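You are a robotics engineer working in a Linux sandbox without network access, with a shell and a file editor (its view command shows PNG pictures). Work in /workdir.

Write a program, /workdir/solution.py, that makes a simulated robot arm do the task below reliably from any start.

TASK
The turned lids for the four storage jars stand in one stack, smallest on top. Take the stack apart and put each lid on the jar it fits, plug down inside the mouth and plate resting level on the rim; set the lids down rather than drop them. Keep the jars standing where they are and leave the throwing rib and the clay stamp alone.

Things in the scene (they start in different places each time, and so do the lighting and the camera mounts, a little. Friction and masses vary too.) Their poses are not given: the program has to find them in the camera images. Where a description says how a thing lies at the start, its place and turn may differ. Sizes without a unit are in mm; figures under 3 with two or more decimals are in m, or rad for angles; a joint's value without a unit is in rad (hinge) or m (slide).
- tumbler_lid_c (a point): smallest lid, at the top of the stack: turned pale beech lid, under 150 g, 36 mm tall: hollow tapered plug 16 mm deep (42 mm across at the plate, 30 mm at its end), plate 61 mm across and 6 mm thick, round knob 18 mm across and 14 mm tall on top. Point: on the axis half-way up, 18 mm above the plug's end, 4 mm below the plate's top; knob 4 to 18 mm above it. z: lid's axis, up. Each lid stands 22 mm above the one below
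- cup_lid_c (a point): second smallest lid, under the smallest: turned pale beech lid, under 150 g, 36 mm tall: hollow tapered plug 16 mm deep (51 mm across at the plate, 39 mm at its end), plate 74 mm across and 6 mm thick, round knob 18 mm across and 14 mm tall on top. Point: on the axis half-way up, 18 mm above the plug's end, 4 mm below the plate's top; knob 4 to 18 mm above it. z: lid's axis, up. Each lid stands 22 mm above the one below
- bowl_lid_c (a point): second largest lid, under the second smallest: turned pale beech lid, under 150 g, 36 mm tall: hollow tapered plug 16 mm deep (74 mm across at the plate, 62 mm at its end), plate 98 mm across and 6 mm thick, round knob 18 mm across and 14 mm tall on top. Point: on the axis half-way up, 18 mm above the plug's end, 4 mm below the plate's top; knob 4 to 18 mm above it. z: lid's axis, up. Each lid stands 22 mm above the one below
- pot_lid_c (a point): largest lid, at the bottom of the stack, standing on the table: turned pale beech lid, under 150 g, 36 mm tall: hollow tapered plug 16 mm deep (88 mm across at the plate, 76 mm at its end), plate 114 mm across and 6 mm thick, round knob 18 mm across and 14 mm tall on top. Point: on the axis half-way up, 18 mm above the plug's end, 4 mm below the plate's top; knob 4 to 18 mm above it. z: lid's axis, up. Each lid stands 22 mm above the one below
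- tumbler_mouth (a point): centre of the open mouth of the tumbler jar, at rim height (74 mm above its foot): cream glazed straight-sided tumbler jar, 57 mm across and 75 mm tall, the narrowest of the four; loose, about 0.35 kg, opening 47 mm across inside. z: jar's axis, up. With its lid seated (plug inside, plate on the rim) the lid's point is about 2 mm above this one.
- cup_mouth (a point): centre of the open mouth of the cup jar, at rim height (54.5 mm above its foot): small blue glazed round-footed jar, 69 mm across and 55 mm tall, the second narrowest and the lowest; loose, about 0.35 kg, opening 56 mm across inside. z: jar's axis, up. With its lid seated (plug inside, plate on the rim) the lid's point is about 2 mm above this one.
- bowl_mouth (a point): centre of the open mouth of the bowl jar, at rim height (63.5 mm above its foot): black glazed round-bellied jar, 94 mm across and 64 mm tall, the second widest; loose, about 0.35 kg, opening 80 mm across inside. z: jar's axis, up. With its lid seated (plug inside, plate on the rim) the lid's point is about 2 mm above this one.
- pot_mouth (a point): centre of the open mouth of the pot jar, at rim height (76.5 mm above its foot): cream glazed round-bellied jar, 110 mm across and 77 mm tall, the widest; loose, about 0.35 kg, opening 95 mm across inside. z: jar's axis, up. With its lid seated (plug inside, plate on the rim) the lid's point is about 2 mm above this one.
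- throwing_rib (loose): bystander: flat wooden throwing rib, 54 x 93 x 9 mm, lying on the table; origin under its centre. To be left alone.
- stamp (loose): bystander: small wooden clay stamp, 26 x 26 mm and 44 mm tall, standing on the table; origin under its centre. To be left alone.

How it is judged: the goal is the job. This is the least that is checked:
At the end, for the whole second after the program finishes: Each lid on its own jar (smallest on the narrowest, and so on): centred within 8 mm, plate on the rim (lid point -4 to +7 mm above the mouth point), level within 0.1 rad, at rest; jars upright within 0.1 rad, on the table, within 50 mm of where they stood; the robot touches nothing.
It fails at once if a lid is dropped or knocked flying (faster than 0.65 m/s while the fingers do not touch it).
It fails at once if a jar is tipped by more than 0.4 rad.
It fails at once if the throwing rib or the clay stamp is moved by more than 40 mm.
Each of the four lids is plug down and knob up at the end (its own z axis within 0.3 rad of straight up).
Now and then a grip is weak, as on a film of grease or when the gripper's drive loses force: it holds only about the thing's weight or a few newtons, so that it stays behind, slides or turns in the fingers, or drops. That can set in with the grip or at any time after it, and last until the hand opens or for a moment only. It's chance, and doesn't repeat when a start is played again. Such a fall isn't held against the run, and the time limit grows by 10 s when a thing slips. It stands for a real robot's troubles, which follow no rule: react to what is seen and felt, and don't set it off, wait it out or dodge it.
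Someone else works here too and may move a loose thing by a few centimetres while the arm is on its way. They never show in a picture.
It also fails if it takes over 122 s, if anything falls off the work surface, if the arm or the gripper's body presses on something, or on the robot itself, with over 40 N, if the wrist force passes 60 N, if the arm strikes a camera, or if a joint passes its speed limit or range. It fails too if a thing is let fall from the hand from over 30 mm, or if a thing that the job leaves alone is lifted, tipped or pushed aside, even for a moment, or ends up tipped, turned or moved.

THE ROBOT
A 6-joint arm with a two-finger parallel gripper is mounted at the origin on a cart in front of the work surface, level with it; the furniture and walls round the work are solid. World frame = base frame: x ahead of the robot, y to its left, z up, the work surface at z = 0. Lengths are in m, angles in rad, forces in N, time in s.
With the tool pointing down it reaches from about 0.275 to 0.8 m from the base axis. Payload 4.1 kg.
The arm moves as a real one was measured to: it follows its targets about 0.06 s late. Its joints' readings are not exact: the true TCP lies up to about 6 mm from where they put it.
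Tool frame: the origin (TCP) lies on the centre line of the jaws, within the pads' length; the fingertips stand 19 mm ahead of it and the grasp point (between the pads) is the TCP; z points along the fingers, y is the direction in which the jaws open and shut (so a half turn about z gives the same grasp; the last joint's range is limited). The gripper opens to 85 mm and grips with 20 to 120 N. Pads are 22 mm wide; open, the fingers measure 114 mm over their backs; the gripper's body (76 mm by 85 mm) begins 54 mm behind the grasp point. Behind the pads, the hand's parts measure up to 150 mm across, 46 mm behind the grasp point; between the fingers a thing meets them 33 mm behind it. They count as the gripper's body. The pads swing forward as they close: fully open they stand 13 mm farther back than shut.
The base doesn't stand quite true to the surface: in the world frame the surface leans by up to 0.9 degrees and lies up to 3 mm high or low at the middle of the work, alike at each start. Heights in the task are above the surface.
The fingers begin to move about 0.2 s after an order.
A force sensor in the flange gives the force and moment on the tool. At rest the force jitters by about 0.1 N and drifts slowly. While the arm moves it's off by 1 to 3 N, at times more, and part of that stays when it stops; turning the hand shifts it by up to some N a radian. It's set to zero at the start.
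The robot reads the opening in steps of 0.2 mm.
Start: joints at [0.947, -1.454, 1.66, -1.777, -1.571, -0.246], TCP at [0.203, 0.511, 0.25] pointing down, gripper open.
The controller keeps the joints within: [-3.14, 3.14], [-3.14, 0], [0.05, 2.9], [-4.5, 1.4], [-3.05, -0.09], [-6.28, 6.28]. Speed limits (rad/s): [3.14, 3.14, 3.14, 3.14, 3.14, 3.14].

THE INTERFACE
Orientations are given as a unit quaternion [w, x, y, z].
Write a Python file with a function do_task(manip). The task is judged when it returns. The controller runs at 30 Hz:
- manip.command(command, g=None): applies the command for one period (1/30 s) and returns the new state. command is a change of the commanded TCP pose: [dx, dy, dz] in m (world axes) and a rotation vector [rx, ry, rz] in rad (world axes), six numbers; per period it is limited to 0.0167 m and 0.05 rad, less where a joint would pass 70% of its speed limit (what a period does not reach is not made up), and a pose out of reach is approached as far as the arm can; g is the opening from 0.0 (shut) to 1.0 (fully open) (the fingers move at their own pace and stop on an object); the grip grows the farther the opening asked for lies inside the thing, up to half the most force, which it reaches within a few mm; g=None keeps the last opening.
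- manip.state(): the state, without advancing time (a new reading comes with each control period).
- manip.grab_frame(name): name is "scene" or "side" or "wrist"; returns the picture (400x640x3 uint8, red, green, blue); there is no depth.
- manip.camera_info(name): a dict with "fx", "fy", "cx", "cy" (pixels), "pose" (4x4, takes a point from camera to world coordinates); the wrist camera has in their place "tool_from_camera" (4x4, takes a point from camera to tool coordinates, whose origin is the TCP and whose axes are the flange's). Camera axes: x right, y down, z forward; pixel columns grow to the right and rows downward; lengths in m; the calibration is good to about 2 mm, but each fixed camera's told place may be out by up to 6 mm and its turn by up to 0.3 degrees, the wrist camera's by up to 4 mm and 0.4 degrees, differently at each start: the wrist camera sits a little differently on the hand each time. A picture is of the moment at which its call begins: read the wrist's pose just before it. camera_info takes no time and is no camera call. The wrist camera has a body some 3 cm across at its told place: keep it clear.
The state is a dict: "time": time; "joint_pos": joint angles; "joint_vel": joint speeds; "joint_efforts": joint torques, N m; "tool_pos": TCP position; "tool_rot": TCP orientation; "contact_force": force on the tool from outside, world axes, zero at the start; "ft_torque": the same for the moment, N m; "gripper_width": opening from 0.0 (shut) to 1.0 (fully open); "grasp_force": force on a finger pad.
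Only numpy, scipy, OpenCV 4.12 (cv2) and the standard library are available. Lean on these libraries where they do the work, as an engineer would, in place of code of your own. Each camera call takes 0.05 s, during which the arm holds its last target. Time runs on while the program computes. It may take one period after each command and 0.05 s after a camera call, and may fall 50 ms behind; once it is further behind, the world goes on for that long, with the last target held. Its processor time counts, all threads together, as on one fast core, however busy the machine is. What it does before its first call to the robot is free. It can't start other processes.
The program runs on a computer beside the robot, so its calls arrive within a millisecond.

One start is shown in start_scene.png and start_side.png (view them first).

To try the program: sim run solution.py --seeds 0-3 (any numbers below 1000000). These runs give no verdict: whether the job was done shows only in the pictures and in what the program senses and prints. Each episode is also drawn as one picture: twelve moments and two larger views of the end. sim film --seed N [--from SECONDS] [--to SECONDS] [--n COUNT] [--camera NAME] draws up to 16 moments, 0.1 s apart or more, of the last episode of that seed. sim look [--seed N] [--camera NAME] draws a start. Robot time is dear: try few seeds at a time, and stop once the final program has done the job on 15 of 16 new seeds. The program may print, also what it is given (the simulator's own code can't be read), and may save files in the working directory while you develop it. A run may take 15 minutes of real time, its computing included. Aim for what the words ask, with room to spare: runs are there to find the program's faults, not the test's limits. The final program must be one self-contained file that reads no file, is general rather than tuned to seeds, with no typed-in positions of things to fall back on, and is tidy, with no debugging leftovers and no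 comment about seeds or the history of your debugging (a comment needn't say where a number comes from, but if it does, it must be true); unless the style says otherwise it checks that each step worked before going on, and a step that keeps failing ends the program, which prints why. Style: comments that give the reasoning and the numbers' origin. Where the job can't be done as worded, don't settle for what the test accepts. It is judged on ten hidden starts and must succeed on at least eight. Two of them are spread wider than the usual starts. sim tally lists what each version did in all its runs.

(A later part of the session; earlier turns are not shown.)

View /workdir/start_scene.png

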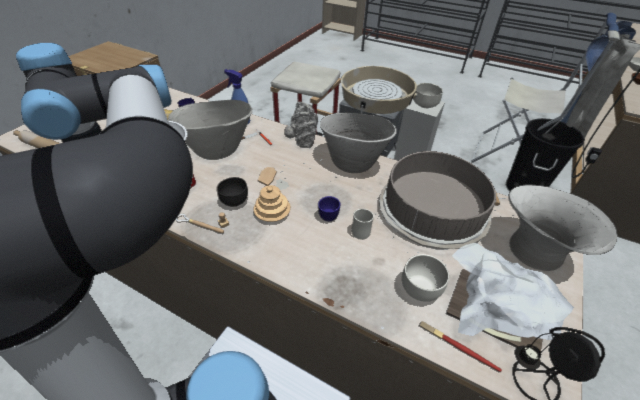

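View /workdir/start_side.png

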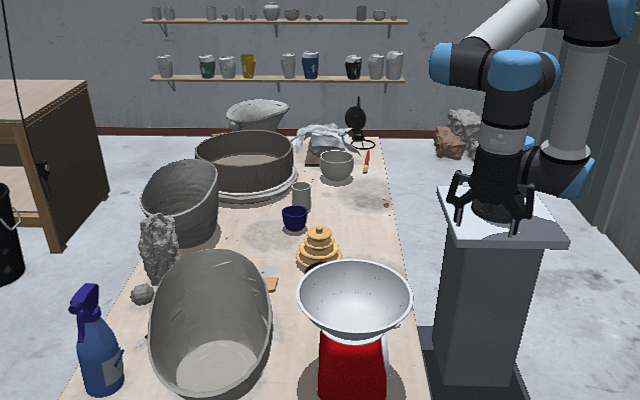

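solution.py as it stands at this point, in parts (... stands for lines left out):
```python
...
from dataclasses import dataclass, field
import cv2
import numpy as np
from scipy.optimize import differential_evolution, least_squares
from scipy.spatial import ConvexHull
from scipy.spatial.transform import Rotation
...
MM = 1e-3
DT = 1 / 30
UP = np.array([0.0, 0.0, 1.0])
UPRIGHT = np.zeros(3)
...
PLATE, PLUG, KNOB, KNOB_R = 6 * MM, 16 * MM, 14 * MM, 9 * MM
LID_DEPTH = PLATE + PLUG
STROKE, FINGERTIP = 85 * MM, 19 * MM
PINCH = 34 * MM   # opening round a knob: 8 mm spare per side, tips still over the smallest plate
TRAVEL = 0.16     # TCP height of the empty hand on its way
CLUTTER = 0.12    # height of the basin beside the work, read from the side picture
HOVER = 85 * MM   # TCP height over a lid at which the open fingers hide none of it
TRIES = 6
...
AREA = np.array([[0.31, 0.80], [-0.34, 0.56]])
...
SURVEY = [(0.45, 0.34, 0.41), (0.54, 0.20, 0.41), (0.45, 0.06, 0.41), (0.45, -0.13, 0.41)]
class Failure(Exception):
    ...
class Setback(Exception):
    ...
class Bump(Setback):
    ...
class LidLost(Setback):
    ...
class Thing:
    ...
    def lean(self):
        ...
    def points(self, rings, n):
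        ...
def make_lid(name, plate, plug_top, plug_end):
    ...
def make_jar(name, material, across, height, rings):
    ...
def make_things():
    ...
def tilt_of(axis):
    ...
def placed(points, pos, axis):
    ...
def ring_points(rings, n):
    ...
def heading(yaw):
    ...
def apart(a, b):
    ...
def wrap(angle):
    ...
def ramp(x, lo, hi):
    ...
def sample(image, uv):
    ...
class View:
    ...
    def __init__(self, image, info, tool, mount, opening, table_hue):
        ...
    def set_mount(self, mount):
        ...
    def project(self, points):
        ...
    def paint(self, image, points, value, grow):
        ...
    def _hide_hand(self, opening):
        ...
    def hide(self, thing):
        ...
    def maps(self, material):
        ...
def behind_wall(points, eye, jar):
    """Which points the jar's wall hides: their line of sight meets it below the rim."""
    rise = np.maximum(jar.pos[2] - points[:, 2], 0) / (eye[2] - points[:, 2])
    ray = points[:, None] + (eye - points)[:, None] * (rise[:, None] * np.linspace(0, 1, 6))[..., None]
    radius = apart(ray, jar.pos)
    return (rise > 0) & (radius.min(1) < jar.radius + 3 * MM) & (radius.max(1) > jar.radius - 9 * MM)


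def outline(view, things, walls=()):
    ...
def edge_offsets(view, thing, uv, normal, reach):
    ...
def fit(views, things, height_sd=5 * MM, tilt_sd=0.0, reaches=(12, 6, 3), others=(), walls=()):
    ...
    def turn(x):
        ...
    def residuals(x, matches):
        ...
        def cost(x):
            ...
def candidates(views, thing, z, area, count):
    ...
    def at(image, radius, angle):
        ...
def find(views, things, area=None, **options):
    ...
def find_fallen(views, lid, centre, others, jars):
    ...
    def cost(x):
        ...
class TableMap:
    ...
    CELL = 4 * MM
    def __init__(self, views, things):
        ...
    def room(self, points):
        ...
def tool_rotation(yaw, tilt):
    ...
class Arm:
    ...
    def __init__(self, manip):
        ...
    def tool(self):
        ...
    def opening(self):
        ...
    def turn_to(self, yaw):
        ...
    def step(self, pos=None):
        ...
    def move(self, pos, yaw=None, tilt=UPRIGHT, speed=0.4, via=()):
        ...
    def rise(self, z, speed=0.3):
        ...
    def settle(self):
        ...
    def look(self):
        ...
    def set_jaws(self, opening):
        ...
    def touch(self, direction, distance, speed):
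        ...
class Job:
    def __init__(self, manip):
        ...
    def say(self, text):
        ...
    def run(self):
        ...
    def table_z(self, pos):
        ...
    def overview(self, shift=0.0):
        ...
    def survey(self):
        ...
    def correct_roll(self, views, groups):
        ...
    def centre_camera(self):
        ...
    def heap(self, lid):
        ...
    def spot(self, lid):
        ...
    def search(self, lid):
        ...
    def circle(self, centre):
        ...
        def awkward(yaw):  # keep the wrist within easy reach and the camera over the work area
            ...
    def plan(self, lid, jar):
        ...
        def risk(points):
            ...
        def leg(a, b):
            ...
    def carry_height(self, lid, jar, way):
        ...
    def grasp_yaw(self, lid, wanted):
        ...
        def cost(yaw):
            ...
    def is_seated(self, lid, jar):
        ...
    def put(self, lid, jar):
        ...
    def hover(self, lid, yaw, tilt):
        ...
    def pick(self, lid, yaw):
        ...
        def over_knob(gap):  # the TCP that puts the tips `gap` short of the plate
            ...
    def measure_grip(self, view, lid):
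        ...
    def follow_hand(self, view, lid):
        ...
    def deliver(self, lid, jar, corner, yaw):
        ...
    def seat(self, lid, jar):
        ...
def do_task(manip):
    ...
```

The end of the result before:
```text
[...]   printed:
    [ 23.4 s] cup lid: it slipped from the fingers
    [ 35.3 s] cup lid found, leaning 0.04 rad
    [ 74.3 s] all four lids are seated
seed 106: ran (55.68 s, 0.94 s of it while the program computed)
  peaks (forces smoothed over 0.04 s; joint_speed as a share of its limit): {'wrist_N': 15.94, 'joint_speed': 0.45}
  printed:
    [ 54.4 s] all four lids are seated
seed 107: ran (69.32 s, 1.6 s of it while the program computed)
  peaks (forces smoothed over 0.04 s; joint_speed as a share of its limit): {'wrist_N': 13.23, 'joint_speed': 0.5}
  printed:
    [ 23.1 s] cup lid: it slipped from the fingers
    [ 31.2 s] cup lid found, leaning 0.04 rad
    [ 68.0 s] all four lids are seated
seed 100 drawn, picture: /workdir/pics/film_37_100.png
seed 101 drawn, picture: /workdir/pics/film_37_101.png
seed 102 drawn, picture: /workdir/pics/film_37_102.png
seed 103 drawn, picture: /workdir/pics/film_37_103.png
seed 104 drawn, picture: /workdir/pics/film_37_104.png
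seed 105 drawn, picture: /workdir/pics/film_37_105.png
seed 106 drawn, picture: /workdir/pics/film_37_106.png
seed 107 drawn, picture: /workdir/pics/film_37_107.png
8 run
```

```bash
cd /workdir; sim run solution.py --seeds 108-115 | grep -v "lid is seated"; python3 - <<'E'
import cv2,glob,numpy as np
I=[]
for s in range(100,116):
    im=cv2.imread(sorted(glob.glob(f'pics/film_*_{s}.png'))[-1])
    side=cv2.resize(im[675+130:675+330,600+170:600+410],(480,400),interpolation=cv2.INTER_CUBIC)
    a=cv2.resize(im[70:190,60:240],(240,160),interpolation=cv2.INTER_CUBIC);b=cv2.resize(im[520:640,960:1140],(240,160),interpolation=cv2.INTER_CUBIC)
    I.append(cv2.putText(np.vstack([side,np.hstack([a,b])]),str(s),(5,25),0,.8,(0,0,255),2))
for k in (0,1): cv2.imwrite(f'm{k}.png',np.vstack([np.hstack(I[8*k+i:8*k+i+4]) for i in (0,4)]))
E
```

View /workdir/m0.png

View /workdir/m1.png

```text
seed 108: ran (52.13 s, 0.76 s of it while the program computed)
  peaks (forces smoothed over 0.04 s; joint_speed as a share of its limit): {'wrist_N': 11.34, 'joint_speed': 0.57}
  printed:
    [ 50.8 s] all four lids are seated
seed 109: ran (52.79 s, 0.79 s of it while the program computed)
  peaks (forces smoothed over 0.04 s; joint_speed as a share of its limit): {'wrist_N': 14.57, 'joint_speed': 0.48}
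  printed:
    [ 51.5 s] all four lids are seated
seed 110: ran (75.15 s, 5.0 s of it while the program computed)
  peaks (forces smoothed over 0.04 s; joint_speed as a share of its limit): {'wrist_N': 6.65, 'joint_speed': 0.6}
  printed:
    [ 17.7 s] tumbler lid: it is not where it was
    [ 26.6 s] tumbler lid found, leaning 0.03 rad
    [ 27.0 s] tumbler lid: it is not where it was
    [ 36.0 s] tumbler lid found, leaning 0.02 rad
    [ 36.4 s] tumbler lid: it is not where it was
    [ 45.5 s] tumbler lid found, leaning 0.03 rad
    [ 45.9 s] tumbler lid: it is not where it was
    [ 55.0 s] tumbler lid found, leaning 0.03 rad
    [ 55.4 s] tumbler lid: it is not where it was
    [ 64.4 s] tumbler lid found, leaning 0.03 rad
    [ 64.8 s] tumbler lid: it is not where it was
    [ 73.8 s] tumbler lid found, leaning 0.02 rad
    [ 73.8 s] stopping: the tumbler lid is still not seated after 6 tries
seed 111: ran (51.17 s, 0.73 s of it while the program computed)
  peaks (forces smoothed over 0.04 s; joint_speed as a share of its limit): {'wrist_N': 16.16, 'joint_speed': 0.39}
  printed:
    [ 49.9 s] all four lids are seated
seed 112: ran (52.19 s, 0.69 s of it while the program computed)
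  peaks (forces smoothed over 0.04 s; joint_speed as a share of its limit): {'wrist_N': 12.15, 'joint_speed': 0.51}
  printed:
    [ 50.9 s] all four lids are seated
seed 113: ran (85.7 s, 1.98 s of it while the program computed)
  peaks (forces smoothed over 0.04 s; joint_speed as a share of its limit): {'wrist_N': 12.58, 'joint_speed': 0.52}
  printed:
    [ 47.4 s] pot lid: it slipped from the fingers
    [ 54.9 s] pot lid found, leaning 0.01 rad
    [ 60.9 s] pot lid: it slipped from the fingers
    [ 68.5 s] pot lid found, leaning 0.01 rad
    [ 84.4 s] all four lids are seated
seed 114: ran (52.78 s, 0.78 s of it while the program computed)
  peaks (forces smoothed over 0.04 s; joint_speed as a share of its limit): {'wrist_N': 15.32, 'joint_speed': 0.51}
  printed:
    [ 51.5 s] all four lids are seated
seed 115: ran (57.16 s, 0.69 s of it while the program computed)
  peaks (forces smoothed over 0.04 s; joint_speed as a share of its limit): {'wrist_N': 12.58, 'joint_speed': 0.46}
  printed:
    [ 55.9 s] all four lids are seated
seed 108 drawn, picture: /workdir/pics/film_45_108.png
seed 109 drawn, picture: /workdir/pics/film_45_109.png
seed 110 drawn, picture: /workdir/pics/film_45_110.png
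seed 111 drawn, picture: /workdir/pics/film_45_111.png
seed 112 drawn, picture: /workdir/pics/film_45_112.png
seed 113 drawn, picture: /workdir/pics/film_45_113.png
seed 114 drawn, picture: /workdir/pics/film_45_114.png
seed 115 drawn, picture: /workdir/pics/film_45_115.png
8 run
```

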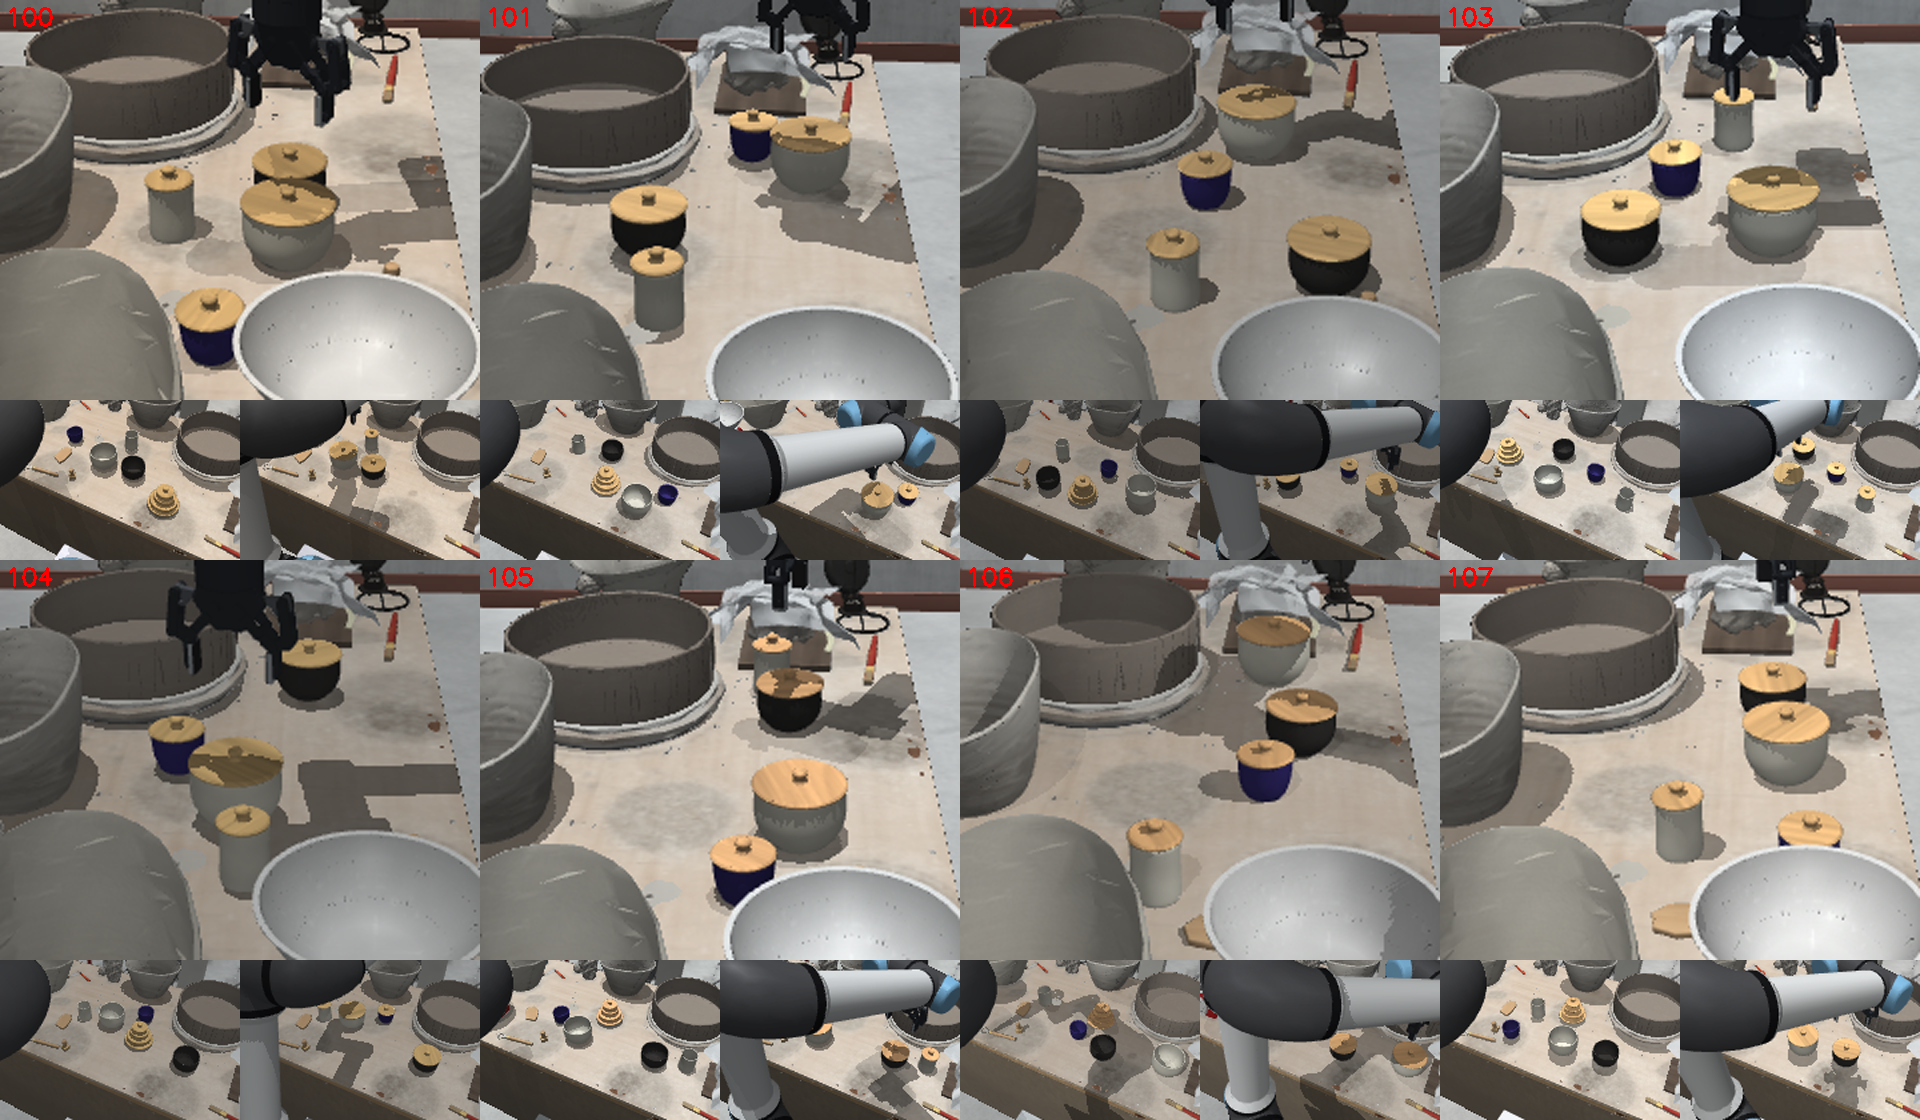

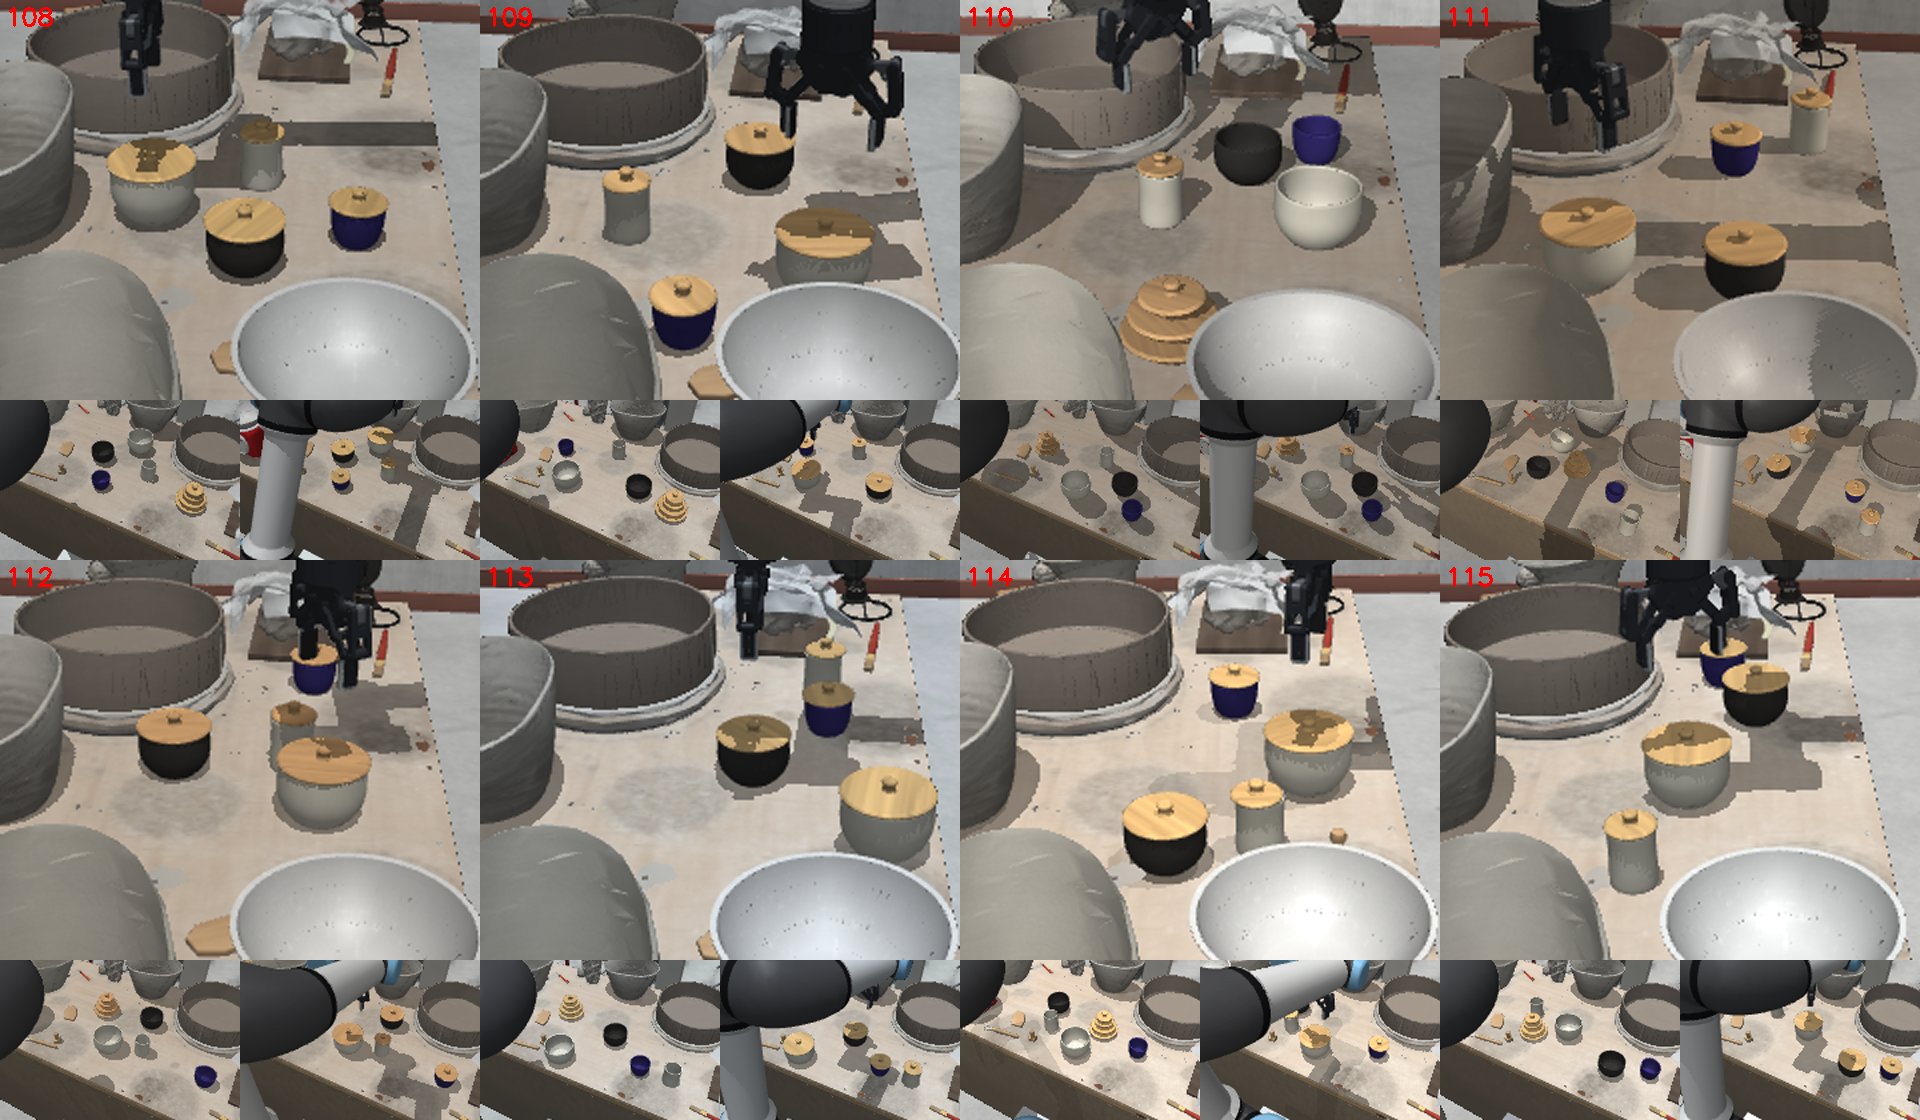

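```bash
cd /workdir; sim film --seed 110 --from 15.5 --to 17.7 --n 6 --camera wrist; cat > t9.py <<'E'
from solution import *
import pickle
L,o=pickle.load(open('d/r_223237570.pkl','rb'))
c,s,i,im=[x for x in o if x[1]['time']>15.2][0]
T=np.eye(4);T[:3,:3]=Rotation.from_quat(s['tool_rot'],scalar_first=True).as_matrix();T[:3,3]=s['tool_pos']
h=View(o[0][3],i,T,i['tool_from_camera'],.085,None).table_hue
v=View(im,i,T,i['tool_from_camera'],.085,h);lids,jars=make_things();l,j=lids[0],jars[0]
l.pos=T[:3,3]-HOVER*UP;print(fit([v],[l]));p=l.pos
for dz in range(0,9):
    j.pos=p+(dz-6)*MM*UP;l.pos=p;l.axis=UP
    print('rim assumed %d mm too high:'%dz,find([v],[l],tilt_sd=.05,walls=[j]))
E
python3 t9.py
```

```text
picture: /workdir/pics/part_0_110.png
(1.0, 66)
rim assumed 0 mm too high: True
rim assumed 1 mm too high: True
rim assumed 2 mm too high: True
rim assumed 3 mm too high: True
rim assumed 4 mm too high: True
rim assumed 5 mm too high: False
rim assumed 6 mm too high: False
rim assumed 7 mm too high: False
rim assumed 8 mm too high: False
```

View /workdir/pics/part_0_110.png

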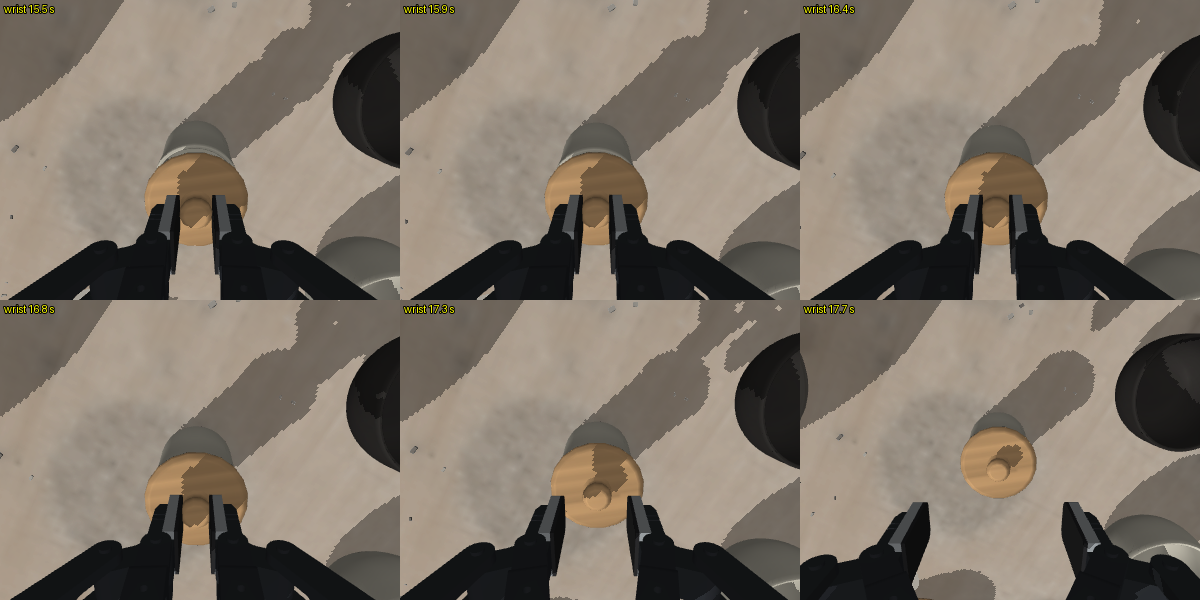

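```bash
cd /workdir; python3 - <<'E'
s=open('solution.py').read()
a="""    return (rise > 0) & (radius.min(1) <"""
assert s.count(a)==1
s=s.replace(a,"""    sunk = points[:, 2] < jar.pos[2] - 12 * MM  # heights are some mm unsure, and a seated plate must show
    return sunk & (radius.min(1) <""")
open('solution.py','w').write(s)
E
python3 t9.py | tail -4; sim run solution.py --seeds 110 | grep -v "lid is seated"
```

```text
rim assumed 5 mm too high: True
rim assumed 6 mm too high: True
rim assumed 7 mm too high: True
rim assumed 8 mm too high: True
seed 110: ran (54.43 s, 0.67 s of it while the program computed)
  peaks (forces smoothed over 0.04 s; joint_speed as a share of its limit): {'wrist_N': 9.9, 'joint_speed': 0.61}
  printed:
    [ 53.1 s] all four lids are seated
seed 110 drawn, picture: /workdir/pics/film_46_110.png
1 run
```

```bash
cd /workdir; sim run solution.py --seeds 200-215 | grep -vE "lid is seated|printed|drawn"; python3 - <<'E'
import cv2,glob,numpy as np
I=[]
for s in range(200,216):
    im=cv2.imread(sorted(glob.glob(f'pics/film_*_{s}.png'))[-1])
    side=cv2.resize(im[675+130:675+330,600+170:600+410],(480,400),interpolation=cv2.INTER_CUBIC)
    a=cv2.resize(im[70:190,60:240],(240,160),interpolation=cv2.INTER_CUBIC);b=cv2.resize(im[520:640,960:1140],(240,160),interpolation=cv2.INTER_CUBIC)
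    I.append(cv2.putText(np.vstack([side,np.hstack([a,b])]),str(s),(5,25),0,.8,(0,0,255),2))
for k in (0,1): cv2.imwrite(f'm{k}.png',np.vstack([np.hstack(I[8*k+i:8*k+i+4]) for i in (0,4)]))
E
```

View /workdir/m0.png

View /workdir/m1.png

```text
seed 200: ran (51.68 s, 0.78 s of it while the program computed)
  peaks (forces smoothed over 0.04 s; joint_speed as a share of its limit): {'wrist_N': 15.07, 'joint_speed': 0.6}
    [ 50.4 s] all four lids are seated
seed 201: ran (51.78 s, 0.82 s of it while the program computed)
  peaks (forces smoothed over 0.04 s; joint_speed as a share of its limit): {'wrist_N': 13.34, 'joint_speed': 0.48}
    [ 50.5 s] all four lids are seated
seed 202: ran (52.53 s, 0.69 s of it while the program computed)
  peaks (forces smoothed over 0.04 s; joint_speed as a share of its limit): {'wrist_N': 10.71, 'joint_speed': 0.57}
    [ 51.2 s] all four lids are seated
seed 203: ran (52.66 s, 0.69 s of it while the program computed)
  peaks (forces smoothed over 0.04 s; joint_speed as a share of its limit): {'wrist_N': 11.56, 'joint_speed': 0.6}
    [ 51.4 s] all four lids are seated
seed 204: ran (69.19 s, 1.64 s of it while the program computed)
  peaks (forces smoothed over 0.04 s; joint_speed as a share of its limit): {'wrist_N': 9.85, 'joint_speed': 0.58}
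    [ 11.6 s] tumbler lid: it slipped from the fingers
    [ 19.3 s] tumbler lid found, leaning 0.05 rad
    [ 67.9 s] all four lids are seated
seed 205: ran (53.28 s, 0.68 s of it while the program computed)
  peaks (forces smoothed over 0.04 s; joint_speed as a share of its limit): {'wrist_N': 12.81, 'joint_speed': 0.58}
    [ 52.0 s] all four lids are seated
seed 206: ran (73.15 s, 1.53 s of it while the program computed)
  peaks (forces smoothed over 0.04 s; joint_speed as a share of its limit): {'wrist_N': 9.13, 'joint_speed': 0.57}
    [ 35.6 s] bowl lid: it slipped from the fingers
    [ 44.6 s] bowl lid found, leaning 0.02 rad
    [ 71.8 s] all four lids are seated
seed 207: ran (54.38 s, 0.64 s of it while the program computed)
  peaks (forces smoothed over 0.04 s; joint_speed as a share of its limit): {'wrist_N': 10.78, 'joint_speed': 0.39}
    [ 53.1 s] all four lids are seated
seed 208: ran (51.31 s, 0.68 s of it while the program computed)
  peaks (forces smoothed over 0.04 s; joint_speed as a share of its limit): {'wrist_N': 15.53, 'joint_speed': 0.57}
    [ 50.0 s] all four lids are seated
seed 209: ran (52.55 s, 0.75 s of it while the program computed)
  peaks (forces smoothed over 0.04 s; joint_speed as a share of its limit): {'wrist_N': 10.69, 'joint_speed': 0.57}
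    [ 51.2 s] all four lids are seated
seed 210: ran (52.27 s, 0.77 s of it while the program computed)
  peaks (forces smoothed over 0.04 s; joint_speed as a share of its limit): {'wrist_N': 12.46, 'joint_speed': 0.39}
    [ 51.0 s] all four lids are seated
seed 211: ran (53.83 s, 0.69 s of it while the program computed)
  peaks (forces smoothed over 0.04 s; joint_speed as a share of its limit): {'wrist_N': 14.94, 'joint_speed': 0.46}
    [ 52.5 s] all four lids are seated
seed 212: ran (51.16 s, 0.62 s of it while the program computed)
  peaks (forces smoothed over 0.04 s; joint_speed as a share of its limit): {'wrist_N': 13.68, 'joint_speed': 0.56}
    [ 49.9 s] all four lids are seated
seed 213: ran (70.03 s, 1.31 s of it while the program computed)
  peaks (forces smoothed over 0.04 s; joint_speed as a share of its limit): {'wrist_N': 10.78, 'joint_speed': 0.58}
    [ 44.7 s] pot lid: it slipped from the fingers
    [ 53.3 s] pot lid found, leaning 0.02 rad
    [ 68.7 s] all four lids are seated
seed 214: ran (51.01 s, 0.78 s of it while the program computed)
  peaks (forces smoothed over 0.04 s; joint_speed as a share of its limit): {'wrist_N': 14.39, 'joint_speed': 0.39}
    [ 49.7 s] all four lids are seated
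seed 215: ran (51.88 s, 0.64 s of it while the program computed)
  peaks (forces smoothed over 0.04 s; joint_speed as a share of its limit): {'wrist_N': 11.76, 'joint_speed': 0.44}
    [ 50.6 s] all four lids are seated
16 run
```

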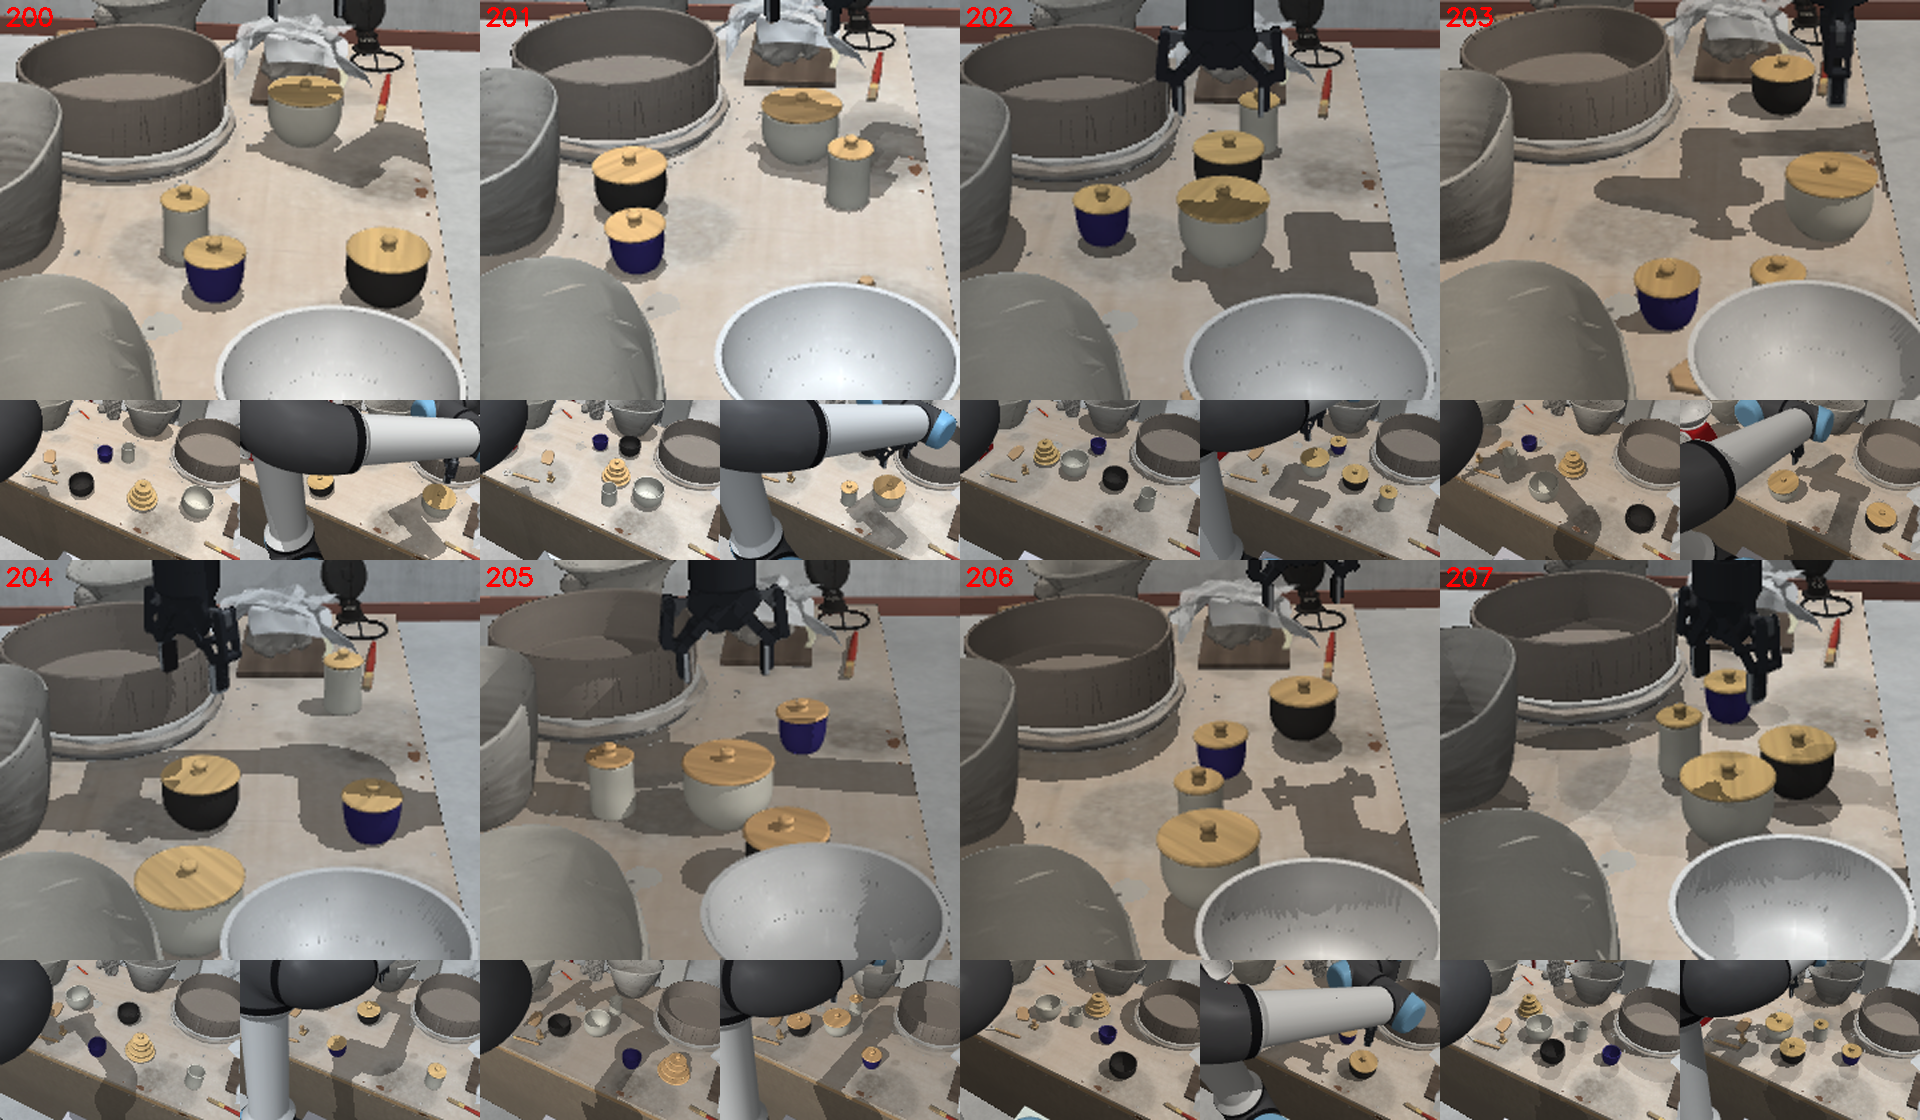

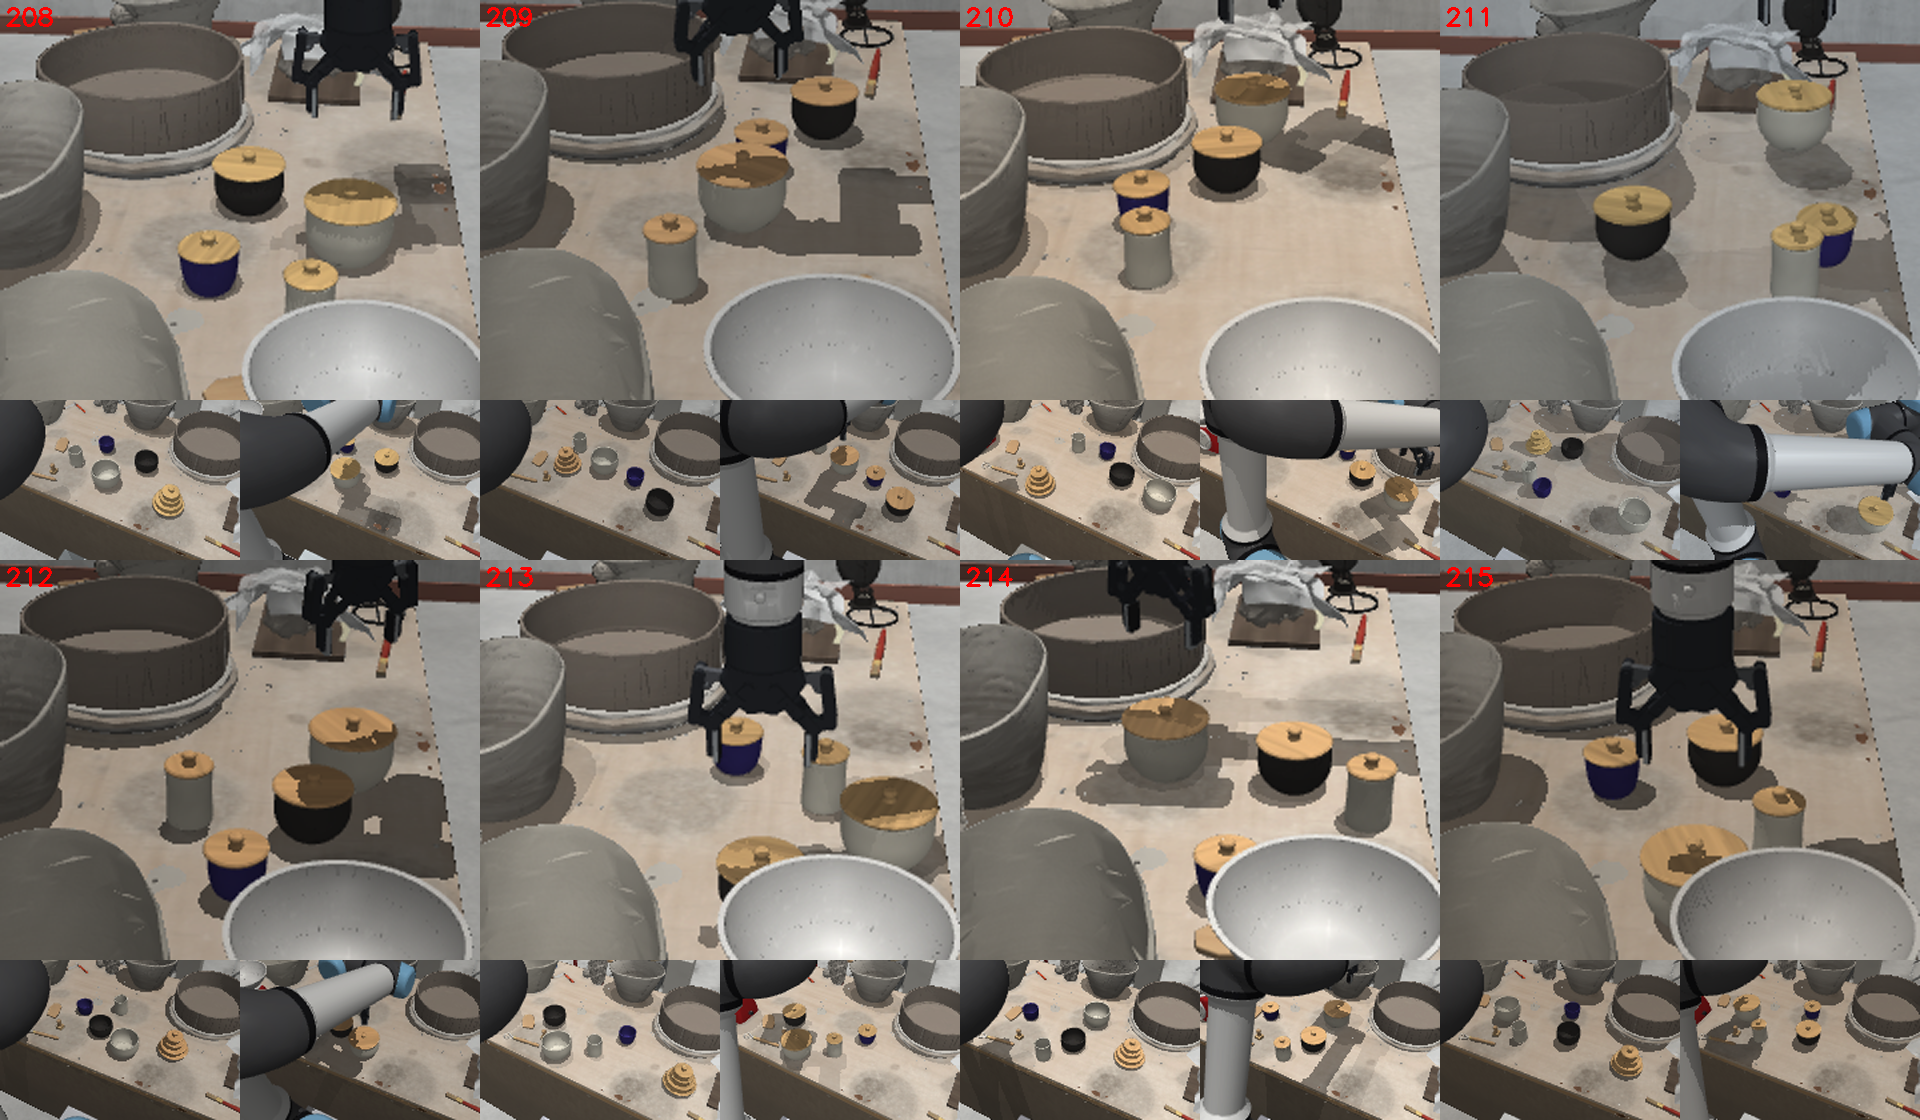

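```bash
cd /workdir; grep -nE "DBG|seed|open\(|pickle" solution.py; sim tally; rm -rf d a1.py t[0-9].py p[01].py vis.py ctl.py rec.py inj.py dev.py devi.py old.py dbg.py tr.py fr.py ins.py wk.py o[123].txt m.png m[012].png __pycache__; ls
```

```text
version 1, p0.py: 1 runs, on seeds 1; peak wrist force 0 N, highest fall 0 mm, largest shift of a thing to be left alone 0 mm
version 2, p1.py: 3 runs, on seeds 1-3; peak wrist force 1 N, highest fall 0 mm, largest shift of a thing to be left alone 0 mm
version 3, dev.py: 3 runs, on seeds 1-3; peak wrist force 18 N, highest fall 8 mm, largest shift of a thing to be left alone 0 mm
version 4, dev.py: 4 runs, on seeds 2-5; peak wrist force 14 N, highest fall 2 mm, largest shift of a thing to be left alone 0 mm
version 5, dev.py: 8 runs, on seeds 10-17; peak wrist force 14 N, highest fall 11 mm, largest shift of a thing to be left alone 0 mm
version 6, devi.py: 2 runs, on seeds 11,20; peak wrist force 11 N, highest fall 82 mm, largest shift of a thing to be left alone 2 mm
version 7, devi.py: 4 runs, on seeds 21-24; peak wrist force 19 N, highest fall 93 mm, largest shift of a thing to be left alone 1 mm
version 8, devi.py: 4 runs, on seeds 21,23,25-26; peak wrist force 10 N, highest fall 99 mm, largest shift of a thing to be left alone 1 mm
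version 9, solution.py: 16 runs, on seeds 100-115; peak wrist force 16 N, highest fall 10 mm, largest shift of a thing to be left alone 0 mm
version 10, solution.py as it stands: 17 runs, on seeds 110,200-215; peak wrist force 16 N, highest fall 4 mm, largest shift of a thing to be left alone 0 mm
pics
solution.py
start_scene.png
start_side.png
```

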